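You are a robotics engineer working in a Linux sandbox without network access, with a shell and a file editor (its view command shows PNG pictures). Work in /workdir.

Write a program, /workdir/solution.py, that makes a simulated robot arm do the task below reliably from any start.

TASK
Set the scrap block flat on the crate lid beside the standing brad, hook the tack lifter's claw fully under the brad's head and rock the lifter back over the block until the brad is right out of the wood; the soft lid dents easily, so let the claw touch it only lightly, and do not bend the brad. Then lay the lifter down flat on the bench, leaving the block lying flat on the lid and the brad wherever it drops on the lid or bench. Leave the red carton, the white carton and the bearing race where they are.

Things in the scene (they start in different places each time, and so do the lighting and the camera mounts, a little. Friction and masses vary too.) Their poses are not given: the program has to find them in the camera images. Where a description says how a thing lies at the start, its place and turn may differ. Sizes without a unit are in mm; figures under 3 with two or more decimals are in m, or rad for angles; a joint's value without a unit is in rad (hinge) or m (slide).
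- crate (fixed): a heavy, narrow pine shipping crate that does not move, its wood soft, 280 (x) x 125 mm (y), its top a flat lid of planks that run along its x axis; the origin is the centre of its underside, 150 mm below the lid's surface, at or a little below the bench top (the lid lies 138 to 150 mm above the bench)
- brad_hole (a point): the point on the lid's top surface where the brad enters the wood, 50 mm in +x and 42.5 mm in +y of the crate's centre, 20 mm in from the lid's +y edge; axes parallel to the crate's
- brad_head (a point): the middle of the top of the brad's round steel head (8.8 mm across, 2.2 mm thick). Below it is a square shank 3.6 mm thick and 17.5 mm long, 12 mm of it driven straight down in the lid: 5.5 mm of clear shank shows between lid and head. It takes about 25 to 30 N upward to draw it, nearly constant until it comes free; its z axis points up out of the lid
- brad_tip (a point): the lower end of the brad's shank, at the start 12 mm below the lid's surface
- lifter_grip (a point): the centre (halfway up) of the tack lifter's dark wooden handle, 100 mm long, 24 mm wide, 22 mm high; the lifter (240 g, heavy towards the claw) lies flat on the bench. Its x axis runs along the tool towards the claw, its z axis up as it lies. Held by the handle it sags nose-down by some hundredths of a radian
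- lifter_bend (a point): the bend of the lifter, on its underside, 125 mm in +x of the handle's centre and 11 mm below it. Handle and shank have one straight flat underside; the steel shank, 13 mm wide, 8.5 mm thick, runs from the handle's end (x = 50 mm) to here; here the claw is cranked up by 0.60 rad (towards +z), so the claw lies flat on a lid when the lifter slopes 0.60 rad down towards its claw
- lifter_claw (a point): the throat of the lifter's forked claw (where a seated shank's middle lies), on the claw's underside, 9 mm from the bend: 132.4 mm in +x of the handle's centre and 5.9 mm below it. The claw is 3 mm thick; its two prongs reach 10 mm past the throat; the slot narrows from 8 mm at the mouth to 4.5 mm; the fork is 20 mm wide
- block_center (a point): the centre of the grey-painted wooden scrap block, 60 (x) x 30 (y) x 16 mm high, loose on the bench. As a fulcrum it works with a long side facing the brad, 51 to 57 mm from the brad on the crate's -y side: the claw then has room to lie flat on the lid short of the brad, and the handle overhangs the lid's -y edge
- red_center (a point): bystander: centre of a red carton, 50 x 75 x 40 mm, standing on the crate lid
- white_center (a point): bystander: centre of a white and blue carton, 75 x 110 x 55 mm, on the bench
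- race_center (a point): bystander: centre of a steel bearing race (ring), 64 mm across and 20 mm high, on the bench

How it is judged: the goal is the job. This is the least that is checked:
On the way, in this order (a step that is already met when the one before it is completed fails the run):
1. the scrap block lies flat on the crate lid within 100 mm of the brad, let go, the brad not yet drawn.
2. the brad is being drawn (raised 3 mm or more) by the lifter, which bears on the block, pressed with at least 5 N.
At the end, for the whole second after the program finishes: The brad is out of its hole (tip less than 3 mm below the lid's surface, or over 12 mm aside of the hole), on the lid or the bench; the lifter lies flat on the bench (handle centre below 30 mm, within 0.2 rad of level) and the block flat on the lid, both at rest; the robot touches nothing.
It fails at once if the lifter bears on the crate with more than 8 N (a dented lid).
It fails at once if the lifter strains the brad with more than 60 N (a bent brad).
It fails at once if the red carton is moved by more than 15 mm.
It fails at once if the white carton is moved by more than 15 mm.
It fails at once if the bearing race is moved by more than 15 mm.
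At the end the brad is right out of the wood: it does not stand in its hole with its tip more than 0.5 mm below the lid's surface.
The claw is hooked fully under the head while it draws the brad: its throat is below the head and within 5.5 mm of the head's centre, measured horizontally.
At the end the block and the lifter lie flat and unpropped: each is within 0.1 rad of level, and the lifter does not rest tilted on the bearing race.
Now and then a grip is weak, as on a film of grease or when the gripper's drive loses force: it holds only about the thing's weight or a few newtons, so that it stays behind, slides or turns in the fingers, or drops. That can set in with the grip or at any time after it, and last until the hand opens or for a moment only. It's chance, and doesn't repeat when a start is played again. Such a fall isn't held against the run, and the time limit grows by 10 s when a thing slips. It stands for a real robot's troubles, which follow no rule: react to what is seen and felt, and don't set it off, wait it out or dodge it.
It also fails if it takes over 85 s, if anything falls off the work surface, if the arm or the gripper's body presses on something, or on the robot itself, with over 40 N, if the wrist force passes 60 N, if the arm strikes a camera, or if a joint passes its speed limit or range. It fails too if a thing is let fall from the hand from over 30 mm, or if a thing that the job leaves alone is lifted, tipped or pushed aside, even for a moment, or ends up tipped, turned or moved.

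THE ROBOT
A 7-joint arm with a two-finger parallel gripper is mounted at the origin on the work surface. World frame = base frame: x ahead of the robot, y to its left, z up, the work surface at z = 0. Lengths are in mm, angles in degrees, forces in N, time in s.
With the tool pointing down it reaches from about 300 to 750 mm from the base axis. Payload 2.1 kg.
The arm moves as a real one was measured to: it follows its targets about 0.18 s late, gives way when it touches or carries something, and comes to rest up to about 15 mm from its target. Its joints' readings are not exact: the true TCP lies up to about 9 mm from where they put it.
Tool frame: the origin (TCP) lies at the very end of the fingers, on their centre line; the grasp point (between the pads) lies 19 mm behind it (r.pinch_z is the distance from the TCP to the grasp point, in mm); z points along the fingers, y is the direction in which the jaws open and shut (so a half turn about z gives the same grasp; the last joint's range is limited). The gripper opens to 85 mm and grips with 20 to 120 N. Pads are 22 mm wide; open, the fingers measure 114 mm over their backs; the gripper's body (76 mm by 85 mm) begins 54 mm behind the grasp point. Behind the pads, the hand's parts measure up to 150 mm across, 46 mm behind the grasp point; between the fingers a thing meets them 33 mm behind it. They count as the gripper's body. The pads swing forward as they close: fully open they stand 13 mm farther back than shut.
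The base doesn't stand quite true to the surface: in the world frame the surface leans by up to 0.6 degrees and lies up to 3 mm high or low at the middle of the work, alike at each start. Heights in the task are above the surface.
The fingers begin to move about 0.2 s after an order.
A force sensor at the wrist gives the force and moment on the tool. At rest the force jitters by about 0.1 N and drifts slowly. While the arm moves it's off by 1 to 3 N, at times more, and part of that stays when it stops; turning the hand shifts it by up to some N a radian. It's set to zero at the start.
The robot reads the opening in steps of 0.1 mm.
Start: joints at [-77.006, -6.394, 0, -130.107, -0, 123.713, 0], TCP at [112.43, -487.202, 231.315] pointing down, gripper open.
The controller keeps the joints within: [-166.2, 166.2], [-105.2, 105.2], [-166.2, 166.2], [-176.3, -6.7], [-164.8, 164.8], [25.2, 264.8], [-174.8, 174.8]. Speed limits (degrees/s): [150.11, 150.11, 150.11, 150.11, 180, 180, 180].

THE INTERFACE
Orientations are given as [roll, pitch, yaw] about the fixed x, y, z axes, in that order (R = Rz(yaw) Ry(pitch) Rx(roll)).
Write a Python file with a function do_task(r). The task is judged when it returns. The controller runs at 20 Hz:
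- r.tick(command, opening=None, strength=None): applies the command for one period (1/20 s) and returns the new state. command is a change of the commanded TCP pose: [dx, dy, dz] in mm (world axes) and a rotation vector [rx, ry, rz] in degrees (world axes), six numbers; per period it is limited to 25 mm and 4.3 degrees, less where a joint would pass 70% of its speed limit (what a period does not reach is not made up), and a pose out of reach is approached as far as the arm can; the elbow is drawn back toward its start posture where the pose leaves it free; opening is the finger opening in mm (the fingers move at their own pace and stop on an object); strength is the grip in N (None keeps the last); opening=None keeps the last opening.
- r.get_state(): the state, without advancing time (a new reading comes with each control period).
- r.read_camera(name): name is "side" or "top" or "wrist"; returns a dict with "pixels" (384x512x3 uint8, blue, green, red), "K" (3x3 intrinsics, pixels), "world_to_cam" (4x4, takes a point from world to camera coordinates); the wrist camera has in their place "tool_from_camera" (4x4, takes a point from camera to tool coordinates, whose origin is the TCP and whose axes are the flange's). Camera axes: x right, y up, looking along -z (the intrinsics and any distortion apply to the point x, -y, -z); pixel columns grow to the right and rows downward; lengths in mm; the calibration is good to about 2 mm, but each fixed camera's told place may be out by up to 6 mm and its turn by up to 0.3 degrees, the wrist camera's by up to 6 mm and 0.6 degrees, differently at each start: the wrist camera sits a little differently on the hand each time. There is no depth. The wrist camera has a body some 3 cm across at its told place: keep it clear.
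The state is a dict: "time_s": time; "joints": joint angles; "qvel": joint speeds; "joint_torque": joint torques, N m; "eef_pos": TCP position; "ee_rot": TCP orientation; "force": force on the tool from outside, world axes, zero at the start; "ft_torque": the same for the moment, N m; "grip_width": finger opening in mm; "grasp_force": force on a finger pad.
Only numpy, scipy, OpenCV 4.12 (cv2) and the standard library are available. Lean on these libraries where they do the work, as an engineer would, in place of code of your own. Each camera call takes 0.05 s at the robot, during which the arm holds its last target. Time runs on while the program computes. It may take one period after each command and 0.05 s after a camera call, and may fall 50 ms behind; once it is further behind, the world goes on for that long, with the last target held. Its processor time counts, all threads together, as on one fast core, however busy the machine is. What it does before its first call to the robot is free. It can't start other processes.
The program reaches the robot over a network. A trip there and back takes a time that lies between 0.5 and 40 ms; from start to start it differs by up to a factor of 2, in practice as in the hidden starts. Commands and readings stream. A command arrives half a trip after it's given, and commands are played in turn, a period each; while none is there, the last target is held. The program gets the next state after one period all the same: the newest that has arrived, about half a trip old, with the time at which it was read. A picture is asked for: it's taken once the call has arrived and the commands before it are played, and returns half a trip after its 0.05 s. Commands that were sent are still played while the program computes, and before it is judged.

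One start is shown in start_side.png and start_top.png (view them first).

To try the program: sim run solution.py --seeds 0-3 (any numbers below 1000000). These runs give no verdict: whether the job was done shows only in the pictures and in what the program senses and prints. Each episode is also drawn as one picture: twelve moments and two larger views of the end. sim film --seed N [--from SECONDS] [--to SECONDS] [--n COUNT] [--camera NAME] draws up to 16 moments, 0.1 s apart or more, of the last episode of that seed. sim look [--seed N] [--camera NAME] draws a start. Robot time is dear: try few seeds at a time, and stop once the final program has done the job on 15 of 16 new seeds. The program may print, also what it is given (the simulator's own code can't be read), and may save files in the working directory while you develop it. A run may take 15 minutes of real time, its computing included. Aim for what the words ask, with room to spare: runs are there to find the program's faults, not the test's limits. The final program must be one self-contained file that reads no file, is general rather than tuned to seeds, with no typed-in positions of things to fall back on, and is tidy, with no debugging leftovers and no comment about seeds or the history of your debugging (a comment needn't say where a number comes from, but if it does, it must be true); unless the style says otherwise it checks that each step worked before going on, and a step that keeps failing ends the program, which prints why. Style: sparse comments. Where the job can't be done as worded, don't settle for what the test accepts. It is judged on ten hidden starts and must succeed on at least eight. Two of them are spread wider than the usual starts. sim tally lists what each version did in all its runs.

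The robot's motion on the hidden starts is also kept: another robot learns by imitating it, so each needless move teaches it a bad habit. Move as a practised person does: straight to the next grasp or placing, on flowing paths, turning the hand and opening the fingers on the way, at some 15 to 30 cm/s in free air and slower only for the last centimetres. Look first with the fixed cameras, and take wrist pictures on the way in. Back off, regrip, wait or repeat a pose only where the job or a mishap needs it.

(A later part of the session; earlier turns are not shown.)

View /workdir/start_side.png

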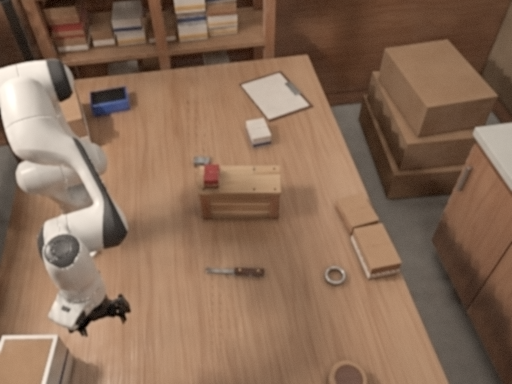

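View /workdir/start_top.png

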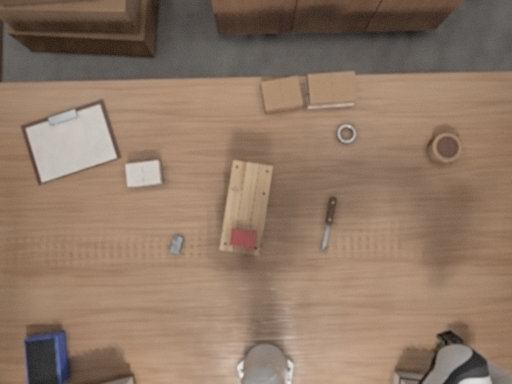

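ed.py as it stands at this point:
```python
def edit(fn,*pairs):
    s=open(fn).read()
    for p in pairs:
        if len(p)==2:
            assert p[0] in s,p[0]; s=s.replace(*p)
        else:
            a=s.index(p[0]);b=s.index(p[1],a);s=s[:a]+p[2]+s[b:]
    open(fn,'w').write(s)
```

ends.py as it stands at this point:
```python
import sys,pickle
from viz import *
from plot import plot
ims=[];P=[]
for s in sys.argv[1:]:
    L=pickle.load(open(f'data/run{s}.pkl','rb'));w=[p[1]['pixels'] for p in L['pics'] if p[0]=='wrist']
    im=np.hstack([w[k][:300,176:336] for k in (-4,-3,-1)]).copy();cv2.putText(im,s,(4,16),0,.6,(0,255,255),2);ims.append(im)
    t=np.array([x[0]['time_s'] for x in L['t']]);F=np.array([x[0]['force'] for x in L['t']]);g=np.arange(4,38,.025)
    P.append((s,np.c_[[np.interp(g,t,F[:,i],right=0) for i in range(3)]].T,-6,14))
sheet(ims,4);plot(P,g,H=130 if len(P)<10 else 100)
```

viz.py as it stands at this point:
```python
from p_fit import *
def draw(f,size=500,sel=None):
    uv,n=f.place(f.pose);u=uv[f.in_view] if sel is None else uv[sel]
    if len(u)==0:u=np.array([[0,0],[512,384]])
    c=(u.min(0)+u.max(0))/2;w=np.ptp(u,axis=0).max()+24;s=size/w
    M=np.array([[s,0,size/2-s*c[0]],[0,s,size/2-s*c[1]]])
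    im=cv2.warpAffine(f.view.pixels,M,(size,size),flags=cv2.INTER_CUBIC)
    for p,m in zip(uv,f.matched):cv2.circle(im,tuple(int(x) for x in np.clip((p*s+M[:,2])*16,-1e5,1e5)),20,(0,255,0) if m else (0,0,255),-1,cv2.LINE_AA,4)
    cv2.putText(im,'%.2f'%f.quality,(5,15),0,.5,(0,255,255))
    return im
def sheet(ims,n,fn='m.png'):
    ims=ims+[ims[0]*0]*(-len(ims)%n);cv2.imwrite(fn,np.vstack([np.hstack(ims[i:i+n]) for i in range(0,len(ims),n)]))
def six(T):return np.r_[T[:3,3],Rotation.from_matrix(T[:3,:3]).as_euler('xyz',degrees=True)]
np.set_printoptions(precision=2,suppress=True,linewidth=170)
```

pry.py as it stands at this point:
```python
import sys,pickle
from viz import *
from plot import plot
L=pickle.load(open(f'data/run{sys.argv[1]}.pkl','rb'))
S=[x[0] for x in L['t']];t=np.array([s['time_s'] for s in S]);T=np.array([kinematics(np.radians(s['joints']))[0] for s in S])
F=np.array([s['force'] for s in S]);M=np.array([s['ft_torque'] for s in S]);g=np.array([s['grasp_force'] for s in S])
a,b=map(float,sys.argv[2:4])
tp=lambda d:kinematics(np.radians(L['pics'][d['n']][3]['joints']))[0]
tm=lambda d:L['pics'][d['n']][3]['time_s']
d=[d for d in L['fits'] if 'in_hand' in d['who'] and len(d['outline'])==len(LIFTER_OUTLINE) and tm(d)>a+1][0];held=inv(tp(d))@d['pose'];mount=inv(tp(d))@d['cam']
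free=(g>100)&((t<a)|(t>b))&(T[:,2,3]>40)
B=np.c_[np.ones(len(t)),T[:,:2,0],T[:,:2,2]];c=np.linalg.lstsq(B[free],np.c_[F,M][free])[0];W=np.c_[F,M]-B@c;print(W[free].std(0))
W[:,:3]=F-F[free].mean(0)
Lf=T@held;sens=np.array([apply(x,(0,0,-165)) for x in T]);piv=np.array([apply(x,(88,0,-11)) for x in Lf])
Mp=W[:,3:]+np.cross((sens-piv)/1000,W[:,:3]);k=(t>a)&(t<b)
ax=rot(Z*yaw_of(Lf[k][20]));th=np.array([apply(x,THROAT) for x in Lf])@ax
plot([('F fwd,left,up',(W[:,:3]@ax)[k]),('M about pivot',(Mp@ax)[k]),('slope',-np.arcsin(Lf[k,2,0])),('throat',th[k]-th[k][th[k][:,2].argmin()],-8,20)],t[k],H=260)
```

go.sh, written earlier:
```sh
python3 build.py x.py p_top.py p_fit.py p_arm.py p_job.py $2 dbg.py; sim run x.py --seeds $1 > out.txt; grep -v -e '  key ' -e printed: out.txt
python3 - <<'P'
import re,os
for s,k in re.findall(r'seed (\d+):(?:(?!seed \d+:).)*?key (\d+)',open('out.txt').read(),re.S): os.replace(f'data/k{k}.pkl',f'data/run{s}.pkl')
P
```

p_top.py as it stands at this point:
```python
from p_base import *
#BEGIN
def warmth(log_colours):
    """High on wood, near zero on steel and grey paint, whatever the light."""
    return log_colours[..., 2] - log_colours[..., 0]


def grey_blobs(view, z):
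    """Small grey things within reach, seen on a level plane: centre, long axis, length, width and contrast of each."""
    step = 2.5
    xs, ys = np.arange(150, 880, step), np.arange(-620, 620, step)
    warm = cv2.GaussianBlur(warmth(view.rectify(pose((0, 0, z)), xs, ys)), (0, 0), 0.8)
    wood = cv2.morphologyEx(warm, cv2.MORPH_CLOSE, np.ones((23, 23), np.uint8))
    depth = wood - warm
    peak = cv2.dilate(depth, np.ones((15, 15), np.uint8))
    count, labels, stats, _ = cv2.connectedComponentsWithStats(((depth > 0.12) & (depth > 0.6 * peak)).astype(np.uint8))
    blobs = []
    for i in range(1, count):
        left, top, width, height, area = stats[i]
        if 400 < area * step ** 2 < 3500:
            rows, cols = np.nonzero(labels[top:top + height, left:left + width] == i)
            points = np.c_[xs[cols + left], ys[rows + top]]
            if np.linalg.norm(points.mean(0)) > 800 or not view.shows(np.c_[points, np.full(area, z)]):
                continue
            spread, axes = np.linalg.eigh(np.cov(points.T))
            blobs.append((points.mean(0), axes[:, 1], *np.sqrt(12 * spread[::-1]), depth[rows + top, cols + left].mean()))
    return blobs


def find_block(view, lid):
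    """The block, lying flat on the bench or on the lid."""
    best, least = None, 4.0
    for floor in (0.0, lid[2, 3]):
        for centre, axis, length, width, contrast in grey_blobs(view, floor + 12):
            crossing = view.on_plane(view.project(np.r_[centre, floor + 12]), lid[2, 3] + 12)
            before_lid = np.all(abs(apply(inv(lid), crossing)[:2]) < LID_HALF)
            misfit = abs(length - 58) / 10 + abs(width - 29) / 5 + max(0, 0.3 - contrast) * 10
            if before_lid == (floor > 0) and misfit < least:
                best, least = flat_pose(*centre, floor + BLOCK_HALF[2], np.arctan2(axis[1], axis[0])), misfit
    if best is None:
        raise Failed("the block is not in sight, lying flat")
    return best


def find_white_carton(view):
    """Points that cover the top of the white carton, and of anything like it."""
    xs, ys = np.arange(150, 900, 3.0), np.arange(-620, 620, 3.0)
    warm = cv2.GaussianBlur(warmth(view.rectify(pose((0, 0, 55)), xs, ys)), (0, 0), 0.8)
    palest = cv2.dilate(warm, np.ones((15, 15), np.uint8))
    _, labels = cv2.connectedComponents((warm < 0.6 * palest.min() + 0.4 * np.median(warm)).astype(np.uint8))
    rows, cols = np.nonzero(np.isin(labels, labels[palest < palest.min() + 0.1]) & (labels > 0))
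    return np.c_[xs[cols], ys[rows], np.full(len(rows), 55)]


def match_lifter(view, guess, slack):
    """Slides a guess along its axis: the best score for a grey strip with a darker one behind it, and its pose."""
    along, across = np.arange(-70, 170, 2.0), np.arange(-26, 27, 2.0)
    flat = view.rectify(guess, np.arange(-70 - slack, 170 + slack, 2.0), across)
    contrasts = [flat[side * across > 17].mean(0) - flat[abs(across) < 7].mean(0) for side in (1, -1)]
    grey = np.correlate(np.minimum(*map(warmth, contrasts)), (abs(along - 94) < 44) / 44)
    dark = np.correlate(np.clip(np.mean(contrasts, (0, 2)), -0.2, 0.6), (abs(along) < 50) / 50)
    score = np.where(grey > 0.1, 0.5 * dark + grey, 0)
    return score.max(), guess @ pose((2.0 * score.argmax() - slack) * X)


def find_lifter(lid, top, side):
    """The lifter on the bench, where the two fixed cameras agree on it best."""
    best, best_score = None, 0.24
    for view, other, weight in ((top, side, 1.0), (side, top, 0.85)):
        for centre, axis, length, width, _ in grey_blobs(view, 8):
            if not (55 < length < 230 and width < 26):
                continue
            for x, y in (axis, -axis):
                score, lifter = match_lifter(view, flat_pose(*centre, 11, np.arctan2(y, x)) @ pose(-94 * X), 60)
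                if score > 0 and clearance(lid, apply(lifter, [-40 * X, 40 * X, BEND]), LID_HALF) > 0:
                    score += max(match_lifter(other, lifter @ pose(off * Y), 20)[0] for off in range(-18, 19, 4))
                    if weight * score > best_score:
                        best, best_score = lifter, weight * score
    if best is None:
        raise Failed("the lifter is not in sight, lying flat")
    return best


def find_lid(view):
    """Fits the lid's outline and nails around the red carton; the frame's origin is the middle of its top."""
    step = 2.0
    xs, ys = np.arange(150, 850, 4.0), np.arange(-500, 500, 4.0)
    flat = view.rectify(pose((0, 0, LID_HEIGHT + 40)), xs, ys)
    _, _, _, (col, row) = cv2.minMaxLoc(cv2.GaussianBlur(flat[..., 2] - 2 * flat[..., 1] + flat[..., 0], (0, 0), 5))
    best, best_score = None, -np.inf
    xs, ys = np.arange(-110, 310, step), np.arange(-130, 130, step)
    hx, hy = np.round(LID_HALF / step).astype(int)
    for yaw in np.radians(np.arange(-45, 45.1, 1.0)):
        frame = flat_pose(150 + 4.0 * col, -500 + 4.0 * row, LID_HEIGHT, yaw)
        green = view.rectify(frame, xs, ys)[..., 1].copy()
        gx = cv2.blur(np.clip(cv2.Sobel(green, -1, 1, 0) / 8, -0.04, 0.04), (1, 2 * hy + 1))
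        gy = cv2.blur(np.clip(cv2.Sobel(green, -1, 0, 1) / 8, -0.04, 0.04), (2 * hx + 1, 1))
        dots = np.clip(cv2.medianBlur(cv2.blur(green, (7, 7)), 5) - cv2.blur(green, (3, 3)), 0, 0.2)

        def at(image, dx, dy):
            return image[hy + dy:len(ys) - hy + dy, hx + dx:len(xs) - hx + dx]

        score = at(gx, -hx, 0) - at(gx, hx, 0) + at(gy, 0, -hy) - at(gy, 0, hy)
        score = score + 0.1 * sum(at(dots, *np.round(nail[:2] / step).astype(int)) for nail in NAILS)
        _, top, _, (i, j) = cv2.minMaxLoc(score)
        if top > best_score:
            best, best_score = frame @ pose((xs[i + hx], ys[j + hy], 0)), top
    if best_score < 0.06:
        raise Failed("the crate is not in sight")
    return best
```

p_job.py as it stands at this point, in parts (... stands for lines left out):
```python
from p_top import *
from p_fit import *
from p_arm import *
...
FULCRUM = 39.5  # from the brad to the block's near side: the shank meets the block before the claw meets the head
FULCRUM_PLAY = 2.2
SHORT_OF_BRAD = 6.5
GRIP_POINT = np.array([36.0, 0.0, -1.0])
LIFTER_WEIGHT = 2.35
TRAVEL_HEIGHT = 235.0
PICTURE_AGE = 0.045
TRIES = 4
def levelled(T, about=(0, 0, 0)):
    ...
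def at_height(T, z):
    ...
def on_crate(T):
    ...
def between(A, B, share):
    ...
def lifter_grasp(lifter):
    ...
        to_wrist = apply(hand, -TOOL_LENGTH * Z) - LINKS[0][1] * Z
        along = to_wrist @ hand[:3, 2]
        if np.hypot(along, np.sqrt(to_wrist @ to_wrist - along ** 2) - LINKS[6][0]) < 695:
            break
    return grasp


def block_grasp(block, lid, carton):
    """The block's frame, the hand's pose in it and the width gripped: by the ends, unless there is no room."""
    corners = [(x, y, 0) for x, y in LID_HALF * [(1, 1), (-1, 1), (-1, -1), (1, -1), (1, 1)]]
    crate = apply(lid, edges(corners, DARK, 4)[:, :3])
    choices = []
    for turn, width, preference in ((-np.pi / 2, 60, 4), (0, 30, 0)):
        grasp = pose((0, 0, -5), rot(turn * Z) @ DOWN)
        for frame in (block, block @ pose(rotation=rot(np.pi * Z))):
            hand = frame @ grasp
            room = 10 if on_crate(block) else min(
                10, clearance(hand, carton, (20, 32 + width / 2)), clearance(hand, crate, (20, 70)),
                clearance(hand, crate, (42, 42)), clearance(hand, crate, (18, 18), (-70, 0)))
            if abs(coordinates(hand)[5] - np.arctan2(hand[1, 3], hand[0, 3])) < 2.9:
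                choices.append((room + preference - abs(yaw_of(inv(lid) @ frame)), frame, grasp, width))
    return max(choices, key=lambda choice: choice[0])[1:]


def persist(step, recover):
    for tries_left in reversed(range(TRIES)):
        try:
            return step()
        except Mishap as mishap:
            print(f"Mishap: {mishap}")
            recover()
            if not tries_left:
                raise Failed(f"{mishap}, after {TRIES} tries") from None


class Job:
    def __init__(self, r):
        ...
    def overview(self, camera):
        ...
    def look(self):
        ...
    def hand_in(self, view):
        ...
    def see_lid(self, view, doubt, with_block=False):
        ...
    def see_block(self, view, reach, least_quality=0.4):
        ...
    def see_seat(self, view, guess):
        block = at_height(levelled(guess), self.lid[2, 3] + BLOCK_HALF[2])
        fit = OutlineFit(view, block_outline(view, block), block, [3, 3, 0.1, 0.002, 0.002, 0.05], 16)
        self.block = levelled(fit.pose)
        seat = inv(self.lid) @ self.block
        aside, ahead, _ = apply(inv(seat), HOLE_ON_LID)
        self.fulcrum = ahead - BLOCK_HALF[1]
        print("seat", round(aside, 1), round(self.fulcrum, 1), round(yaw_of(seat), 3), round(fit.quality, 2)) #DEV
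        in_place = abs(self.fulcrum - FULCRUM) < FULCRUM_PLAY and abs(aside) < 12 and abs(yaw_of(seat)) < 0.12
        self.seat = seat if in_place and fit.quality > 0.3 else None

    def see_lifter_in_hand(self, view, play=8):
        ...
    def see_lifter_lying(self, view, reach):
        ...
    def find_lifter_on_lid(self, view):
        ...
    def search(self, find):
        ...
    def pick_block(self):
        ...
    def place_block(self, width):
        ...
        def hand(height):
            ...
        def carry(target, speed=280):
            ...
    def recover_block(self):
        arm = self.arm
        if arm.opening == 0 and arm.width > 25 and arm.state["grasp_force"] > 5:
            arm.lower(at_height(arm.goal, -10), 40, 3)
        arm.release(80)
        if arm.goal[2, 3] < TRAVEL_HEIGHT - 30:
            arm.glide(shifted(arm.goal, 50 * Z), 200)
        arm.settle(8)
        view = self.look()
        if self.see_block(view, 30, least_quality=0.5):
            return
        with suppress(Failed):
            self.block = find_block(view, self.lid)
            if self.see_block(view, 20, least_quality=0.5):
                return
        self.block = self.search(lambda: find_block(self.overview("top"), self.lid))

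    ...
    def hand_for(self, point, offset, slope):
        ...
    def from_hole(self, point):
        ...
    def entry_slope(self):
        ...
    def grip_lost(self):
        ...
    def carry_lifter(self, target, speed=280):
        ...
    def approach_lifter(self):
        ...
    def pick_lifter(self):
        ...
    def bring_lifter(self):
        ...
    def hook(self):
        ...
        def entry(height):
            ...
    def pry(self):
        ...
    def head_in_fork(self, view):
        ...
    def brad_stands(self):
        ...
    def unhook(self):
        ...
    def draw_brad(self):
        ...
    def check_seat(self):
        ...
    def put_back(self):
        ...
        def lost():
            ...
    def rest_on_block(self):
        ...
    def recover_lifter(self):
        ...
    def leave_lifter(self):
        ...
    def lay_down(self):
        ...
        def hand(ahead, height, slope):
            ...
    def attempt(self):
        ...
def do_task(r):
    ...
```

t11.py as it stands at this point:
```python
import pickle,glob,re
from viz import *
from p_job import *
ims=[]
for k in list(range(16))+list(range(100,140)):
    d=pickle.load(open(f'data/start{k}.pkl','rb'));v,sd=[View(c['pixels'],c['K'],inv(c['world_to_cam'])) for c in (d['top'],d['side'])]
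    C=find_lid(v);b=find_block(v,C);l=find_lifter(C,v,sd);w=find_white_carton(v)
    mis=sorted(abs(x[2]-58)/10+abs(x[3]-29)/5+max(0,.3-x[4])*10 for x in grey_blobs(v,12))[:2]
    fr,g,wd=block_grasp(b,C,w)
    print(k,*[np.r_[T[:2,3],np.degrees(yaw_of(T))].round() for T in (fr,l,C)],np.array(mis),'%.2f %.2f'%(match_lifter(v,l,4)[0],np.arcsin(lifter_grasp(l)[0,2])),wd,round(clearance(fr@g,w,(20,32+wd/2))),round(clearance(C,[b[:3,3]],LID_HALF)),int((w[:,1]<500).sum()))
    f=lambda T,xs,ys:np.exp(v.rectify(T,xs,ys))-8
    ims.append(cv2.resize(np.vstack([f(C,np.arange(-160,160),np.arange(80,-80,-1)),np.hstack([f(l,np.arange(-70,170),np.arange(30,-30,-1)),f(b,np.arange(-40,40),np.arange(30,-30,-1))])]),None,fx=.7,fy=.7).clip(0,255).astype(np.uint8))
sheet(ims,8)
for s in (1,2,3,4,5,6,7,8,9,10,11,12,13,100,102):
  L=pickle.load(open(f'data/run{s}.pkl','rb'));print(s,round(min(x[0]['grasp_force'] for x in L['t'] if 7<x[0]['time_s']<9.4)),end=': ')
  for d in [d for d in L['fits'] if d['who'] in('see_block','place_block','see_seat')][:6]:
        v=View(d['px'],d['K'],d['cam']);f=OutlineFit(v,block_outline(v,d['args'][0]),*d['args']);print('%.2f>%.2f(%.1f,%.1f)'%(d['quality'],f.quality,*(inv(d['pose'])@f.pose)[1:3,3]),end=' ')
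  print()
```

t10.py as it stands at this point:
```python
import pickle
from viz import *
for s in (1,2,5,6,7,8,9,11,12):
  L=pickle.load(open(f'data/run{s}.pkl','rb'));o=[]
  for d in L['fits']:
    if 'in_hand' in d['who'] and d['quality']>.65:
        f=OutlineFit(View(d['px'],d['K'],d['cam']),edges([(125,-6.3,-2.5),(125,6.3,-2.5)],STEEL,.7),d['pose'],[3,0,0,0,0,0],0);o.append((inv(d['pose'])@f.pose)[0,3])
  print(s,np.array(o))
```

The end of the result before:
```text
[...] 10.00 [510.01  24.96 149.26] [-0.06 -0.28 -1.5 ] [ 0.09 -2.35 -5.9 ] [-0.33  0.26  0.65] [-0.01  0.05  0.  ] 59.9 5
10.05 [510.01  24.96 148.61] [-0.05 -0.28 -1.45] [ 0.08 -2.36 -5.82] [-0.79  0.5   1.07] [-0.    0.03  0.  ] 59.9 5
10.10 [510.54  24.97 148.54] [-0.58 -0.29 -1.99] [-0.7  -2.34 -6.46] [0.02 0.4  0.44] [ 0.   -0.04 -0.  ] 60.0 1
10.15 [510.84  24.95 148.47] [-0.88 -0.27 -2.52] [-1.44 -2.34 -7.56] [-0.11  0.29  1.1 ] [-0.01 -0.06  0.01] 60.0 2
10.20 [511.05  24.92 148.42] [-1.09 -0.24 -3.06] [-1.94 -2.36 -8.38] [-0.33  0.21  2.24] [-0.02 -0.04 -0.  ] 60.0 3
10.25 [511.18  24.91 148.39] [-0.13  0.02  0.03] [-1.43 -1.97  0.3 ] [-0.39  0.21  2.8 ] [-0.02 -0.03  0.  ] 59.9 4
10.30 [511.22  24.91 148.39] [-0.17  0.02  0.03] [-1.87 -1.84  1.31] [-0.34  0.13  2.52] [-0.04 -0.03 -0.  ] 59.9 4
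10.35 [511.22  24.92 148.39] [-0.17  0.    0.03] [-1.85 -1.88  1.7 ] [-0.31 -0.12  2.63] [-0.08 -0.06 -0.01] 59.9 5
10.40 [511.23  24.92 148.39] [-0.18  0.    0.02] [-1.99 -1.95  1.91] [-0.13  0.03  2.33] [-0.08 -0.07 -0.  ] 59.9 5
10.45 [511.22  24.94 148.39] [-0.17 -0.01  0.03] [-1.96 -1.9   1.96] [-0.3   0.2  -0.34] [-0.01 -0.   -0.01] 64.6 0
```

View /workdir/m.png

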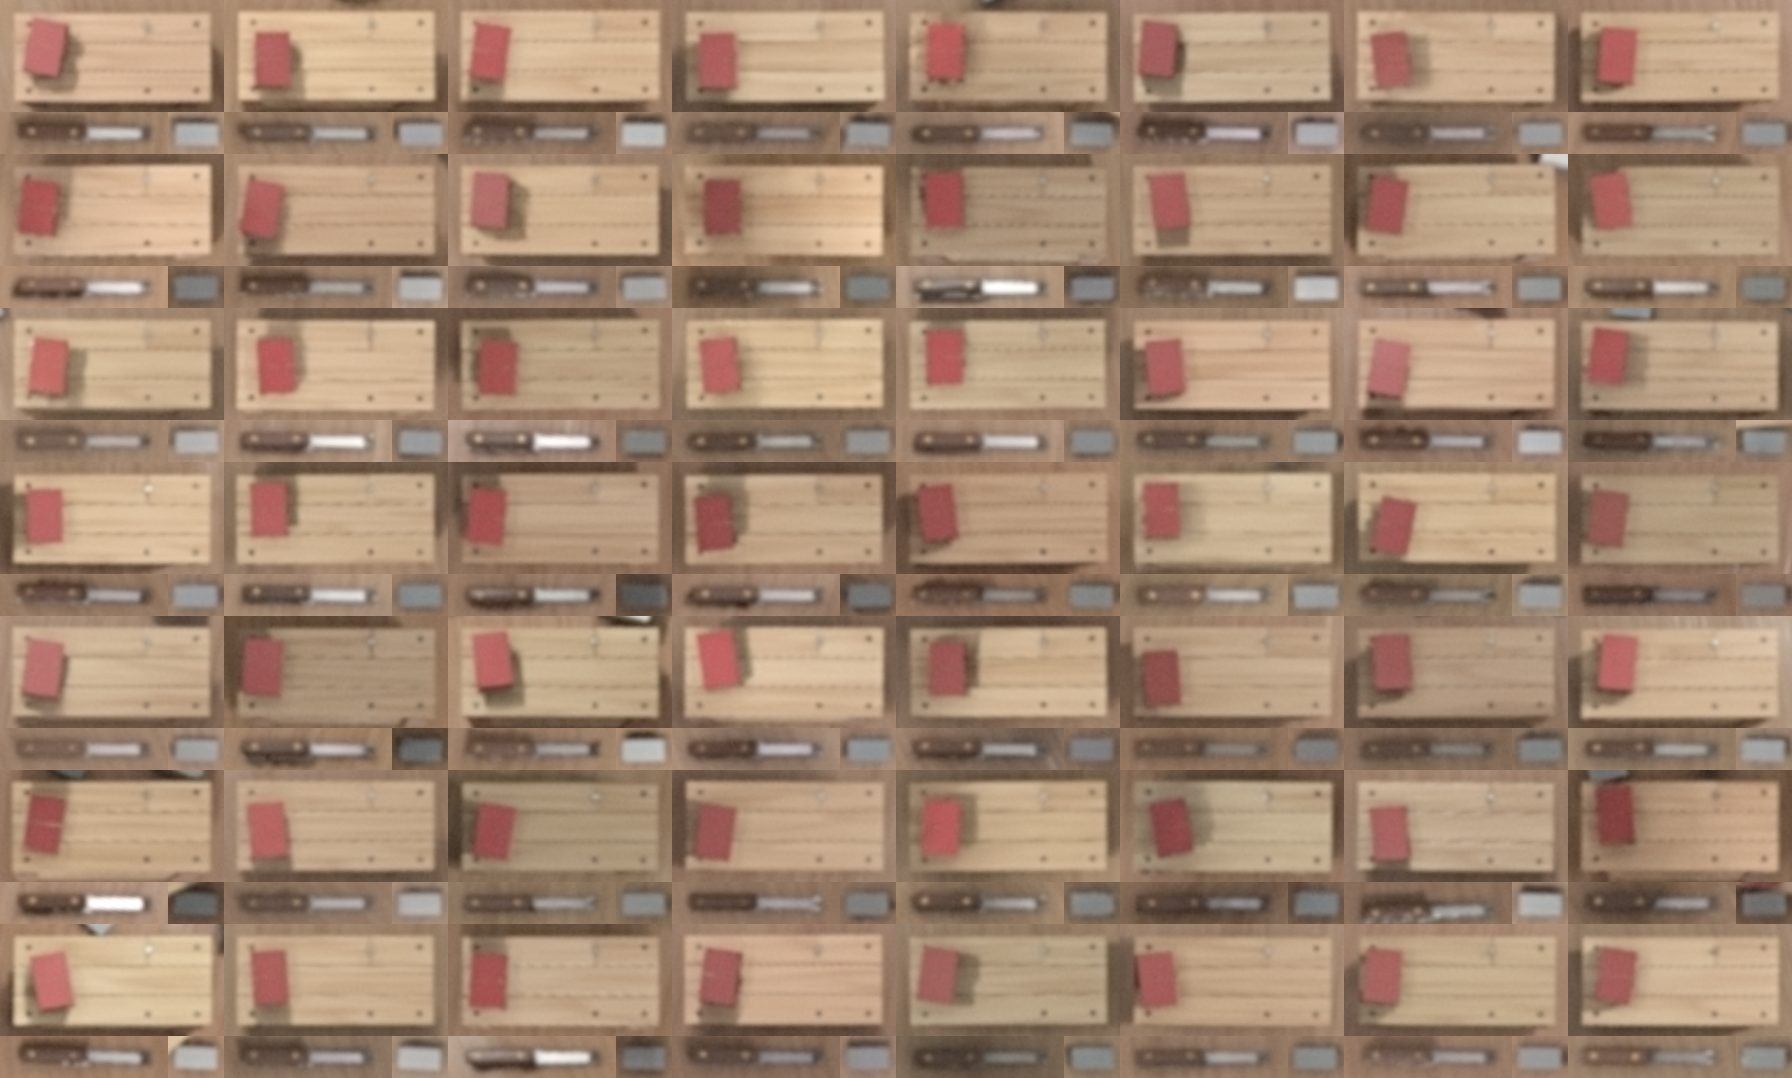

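```bash
cd /workdir; python3 - <<'E'
from ed import edit
edit('p_top.py',("def find_block(view, lid):","def find_block(view, lid, most_misfit=3.0):"),("None, 4.0","None, most_misfit"))
edit('p_job.py',("def block_grasp","def persist",'''def hand_clearance(hand, width, points):
    """Least gap between the points and boxes round the pads, the finger links, the body and the camera."""
    boxes = [((0, 0, -22), (12, width / 2 + 22, 23)), ((0, 0, -53), (18, width / 2 + 32, 8)),
             ((0, 0, -90), (20, max(64, width / 2 + 43), 30)), ((0, 0, -173), (39, 43, 100)), ((-70, 0, -142), (26, 26, 26))]
    local = apply(inv(hand), points)
    return min((abs(local - centre) - half).max(1).min() for centre, half in boxes)


def block_grasp(block, lid, carton):
    """The block's frame, the hand's pose in it and the width gripped: upright and by the ends where there is room."""
    corners = [(x, y, 0) for x, y in LID_HALF * [(1, 1), (-1, 1), (-1, -1), (1, -1), (1, 1)]]
    rim = apply(lid, edges(corners, DARK, 5)[:, :3])
    obstacles = np.vstack([carton] + [rim + height * Z for height in range(-130, 41, 10)])
    choices = []
    for turn, width, lean, preference in ((-np.pi / 2, 60, 0, 4.5), (-np.pi / 2, 60, 0.18, 3.8), (-np.pi / 2, 60, 0.35, 3), (0, 30, 0, 0)):
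        grasp = pose((0, 0, 9 * lean - 5), rot(-lean * X) @ rot(turn * Z) @ DOWN)
        for frame in (block, block @ pose(rotation=rot(np.pi * Z))):
            hand = frame @ grasp
            if abs(coordinates(hand)[5] - np.arctan2(hand[1, 3], hand[0, 3])) < 2.8:
                room = 10 if on_crate(block) else min(10, hand_clearance(hand, width, obstacles))
                choices.append((room + preference - abs(yaw_of(inv(lid) @ frame)), frame, grasp, width))
    return max(choices, key=lambda choice: choice[0])[1:]


'''),('self.overview("top"), self.lid))','self.overview("top"), self.lid, most_misfit=1.6))'),("fit.quality > 0.3 else","fit.quality > 0.25 else"))
E
sed -i 's/round(clearance(fr@g,w,(20,32+wd\/2)))/round(g[1,2],2)/' t11.py; python3 t11.py | head -56 | grep -v " 60 -\?0.0 "; for s in 107 132 111 100 102; do bash go.sh $s | grep -v held; done; python3 ends.py 107 132 111 100 102
```

View /workdir/m.png

View /workdir/m2.png

```text
101 [561. 395. -12.] [ 603. -322. -178.] [569. 117.   3.] [0.63 5.32] 0.36 0.50 60 -0.34 216 1157
107 [429. 234.   3.] [ 491. -387. -176.] [512. 136.   7.] [0.56 2.58] 0.44 0.58 60 -0.18 44 1264
117 [356. 390. -25.] [ 605. -267. -154.] [464. 219.  -4.] [0.4  3.79] 0.36 0.58 30 -0.0 101 1117
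124 [550. 333. -16.] [ 612. -300. -168.] [621. 216.   7.] [0.33 4.47] 0.48 0.54 60 -0.18 62 1067
132 [468. 294. -28.] [ 544. -159.  172.] [513. 180.  11.] [0.24 4.62] 0.33 0.58 60 -0.34 58 1279
seed 107: ran (31.49 s, 0.59 s of it while the program computed)
  peaks (forces smoothed over 0.04 s; joint_speed as a share of its limit): {'wrist_N': 7.08, 'joint_speed': 0.44}
    block z by touch 6.4
    seat -0.0 39.7 0.01 0.76
    touch 18.9417 [ 0.5 -6.9 -0.8]
    seated 21.1583 14.5 [ 0.4 -0.3 -0.7] [ 0.   0.  -0.5] [-0.4 -2.   1.8]
    pried 23.625 [-3.2  2.3 17.8]
    slot 0.04 0.38
    laid -1.1
    The brad is out and the lifter lies on the bench
seed 107 drawn, picture: /workdir/pics/film_82_107.png
1 run
seed 132: ran (29.98 s, 0.5 s of it while the program computed)
  peaks (forces smoothed over 0.04 s; joint_speed as a share of its limit): {'wrist_N': 6.69, 'joint_speed': 0.44}
    block z by touch 9.6
    seat -0.5 40.8 0.005 0.63
    touch 17.9583 [ 0.4 -7.1  0.1]
    seated 20.1667 14.5 [ 0.3 -0.2 -0.5] [ 0.   0.  -0.2] [-0.5 -1.9  1.6]
    pried 22.6333 [-3.   2.9 16.5]
    slot 0.06 0.41
    laid -0.7
    The brad is out and the lifter lies on the bench
seed 132 drawn, picture: /workdir/pics/film_83_132.png
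1 run
seed 111: ran (32.24 s, 0.54 s of it while the program computed)
  peaks (forces smoothed over 0.04 s; joint_speed as a share of its limit): {'wrist_N': 7.58, 'joint_speed': 0.43}
    block z by touch 8.3
    seat -1.5 39.1 -0.016 0.69
    touch 19.775 [ 0.4 -6.8 -0.2]
    seated 21.9833 14.5 [ 0.5 -0.1 -0.7] [ 0.   0.  -2.3] [-0.3 -1.5  0.7]
    pried 24.45 [-2.7  2.4 17. ]
    slot 0.13 0.39
    laid -0.8
    The brad is out and the lifter lies on the bench
seed 111 drawn, picture: /workdir/pics/film_84_111.png
1 run
seed 100: ran (31.85 s, 0.61 s of it while the program computed)
  peaks (forces smoothed over 0.04 s; joint_speed as a share of its limit): {'wrist_N': 7.88, 'joint_speed': 0.43}
    block z by touch 7.8
    seat -0.5 40.3 -0.003 0.87
    touch 19.3583 [ 0.2 -6.7 -0.6]
    seated 21.575 14.5 [ 0.4 -0.2 -0.5] [ 0.   0.  -1.6] [-0.8 -1.6  1.9]
    pried 24.0417 [-1.5  2.5 16. ]
    slot 0.1 0.39
    laid -0.1
    The brad is out and the lifter lies on the bench
seed 100 drawn, picture: /workdir/pics/film_85_100.png
1 run
seed 102: ran (31.2 s, 0.47 s of it while the program computed)
  peaks (forces smoothed over 0.04 s; joint_speed as a share of its limit): {'wrist_N': 8.14, 'joint_speed': 0.43}
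    block z by touch 7.8
    seat -1.3 40.2 -0.008 0.58
    touch 18.7 [ 0.1 -6.5 -0.5]
    seated 20.9167 14.5 [ 0.2 -0.2 -0.2] [ 0.   0.  -0.8] [-0.2 -3.7  2.8]
    pried 23.3833 [-2.3  3.3 17.7]
    slot 0.07 0.35
    laid 1.9
    The brad is out and the lifter lies on the bench
seed 102 drawn, picture: /workdir/pics/film_86_102.png
1 run
```

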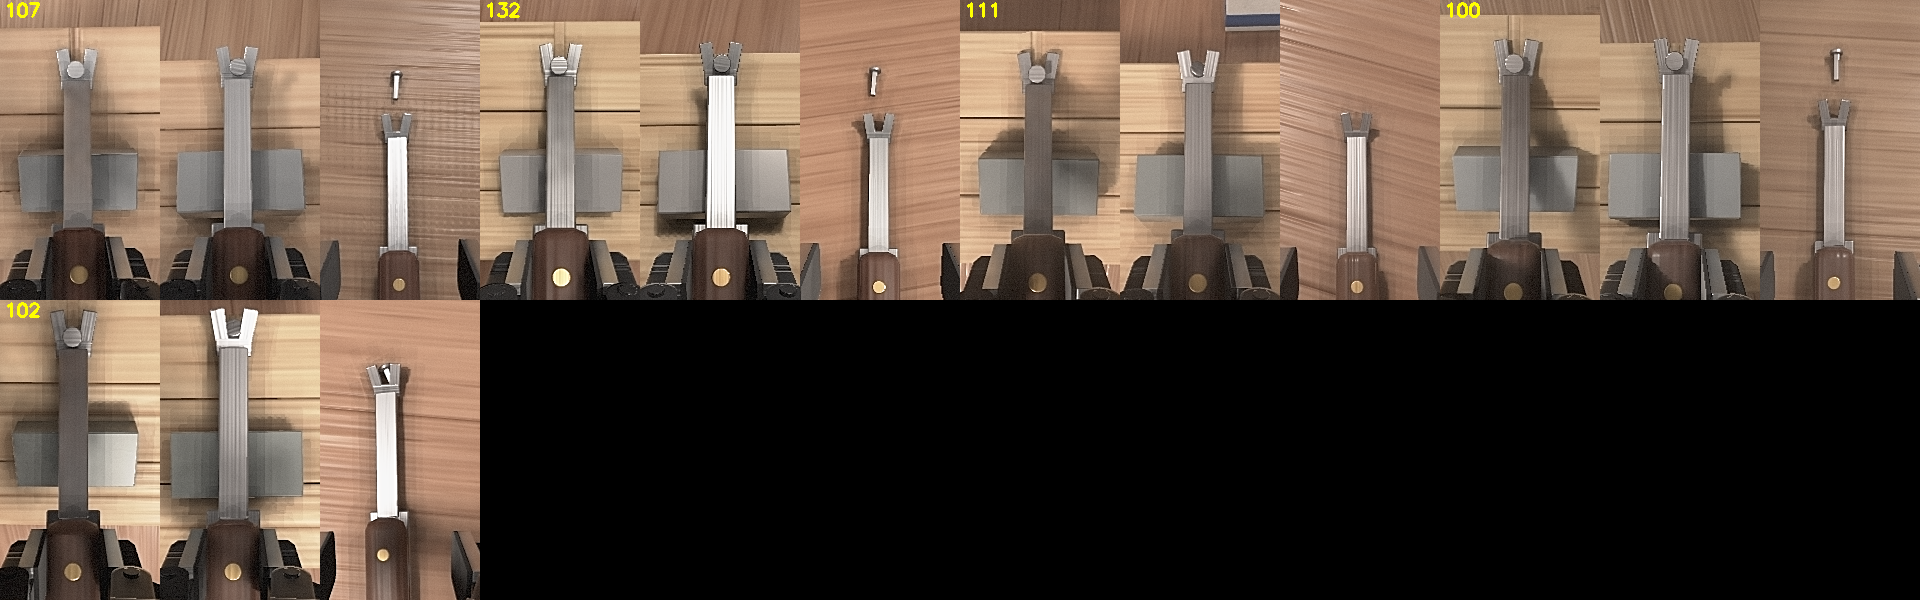

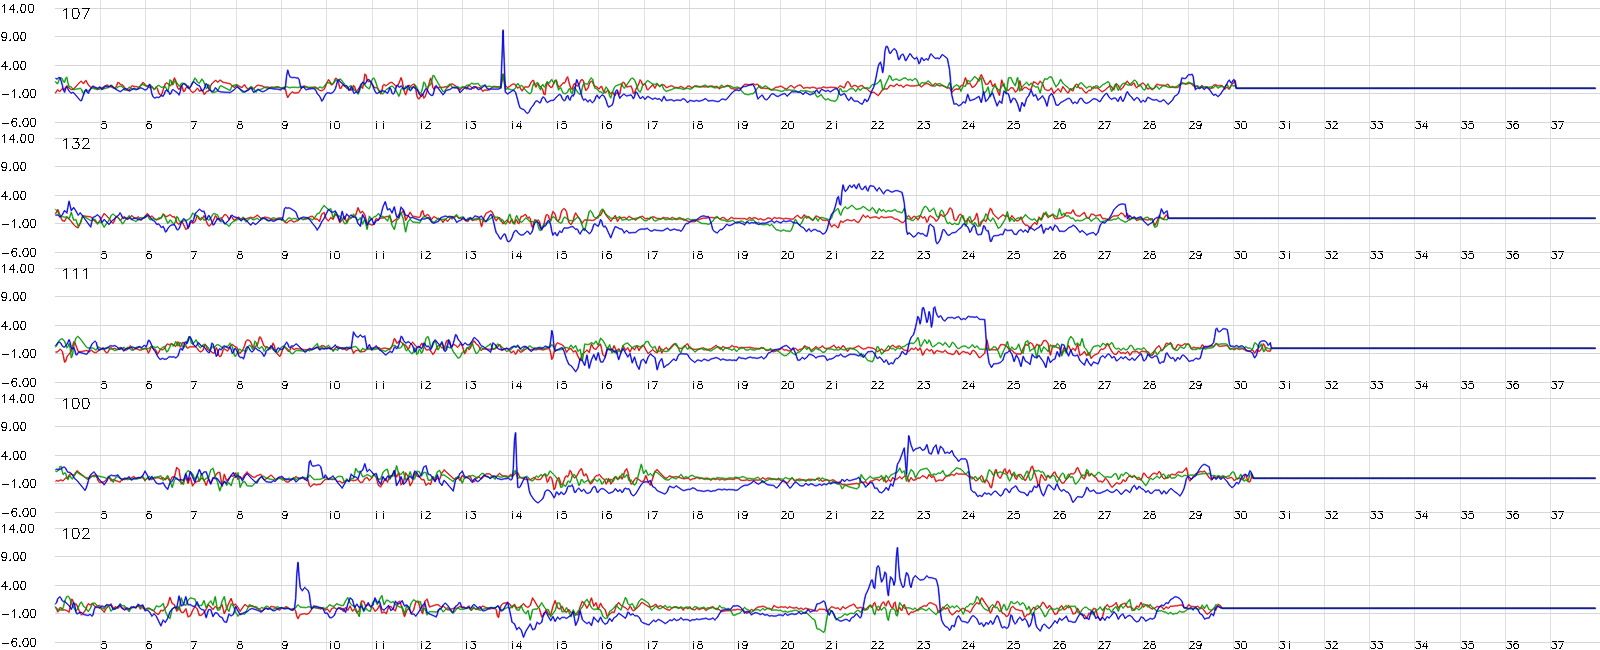

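```bash
cd /workdir; sim film --seed 111 --from 22.6 --to 28.6 --n 16 --camera wrist | sed 's/picture: //' | xargs -I{} cp {} m4.png; python3 - <<'E'
import pickle
from viz import *
ims=[]
for k in (-4,-3,-2):
  for s in (111,102,5,107,132,3):
    L=pickle.load(open(f'data/run{s}.pkl','rb'));w=[p[1]['pixels'] for p in L['pics'] if p[0]=='wrist']
    d=[d for d in L['fits'] if 'in_hand' in d['who']][0];u=View(w[0],d['K'],d['cam']).project(apply(d['pose'],THROAT))
    ims.append(cv2.resize(cv2.getRectSubPix(w[k],(60,60),tuple(u)),None,fx=5,fy=5,interpolation=cv2.INTER_CUBIC))
sheet(ims,6)
E
sed -i 's/(0,0,-165)/(0,0,-280)/' pry.py; python3 pry.py 102 18 23.8
```

View /workdir/m4.png

View /workdir/m.png

View /workdir/m2.png

```text
[0.74 0.72 0.78 0.04 0.05 0.01]
```

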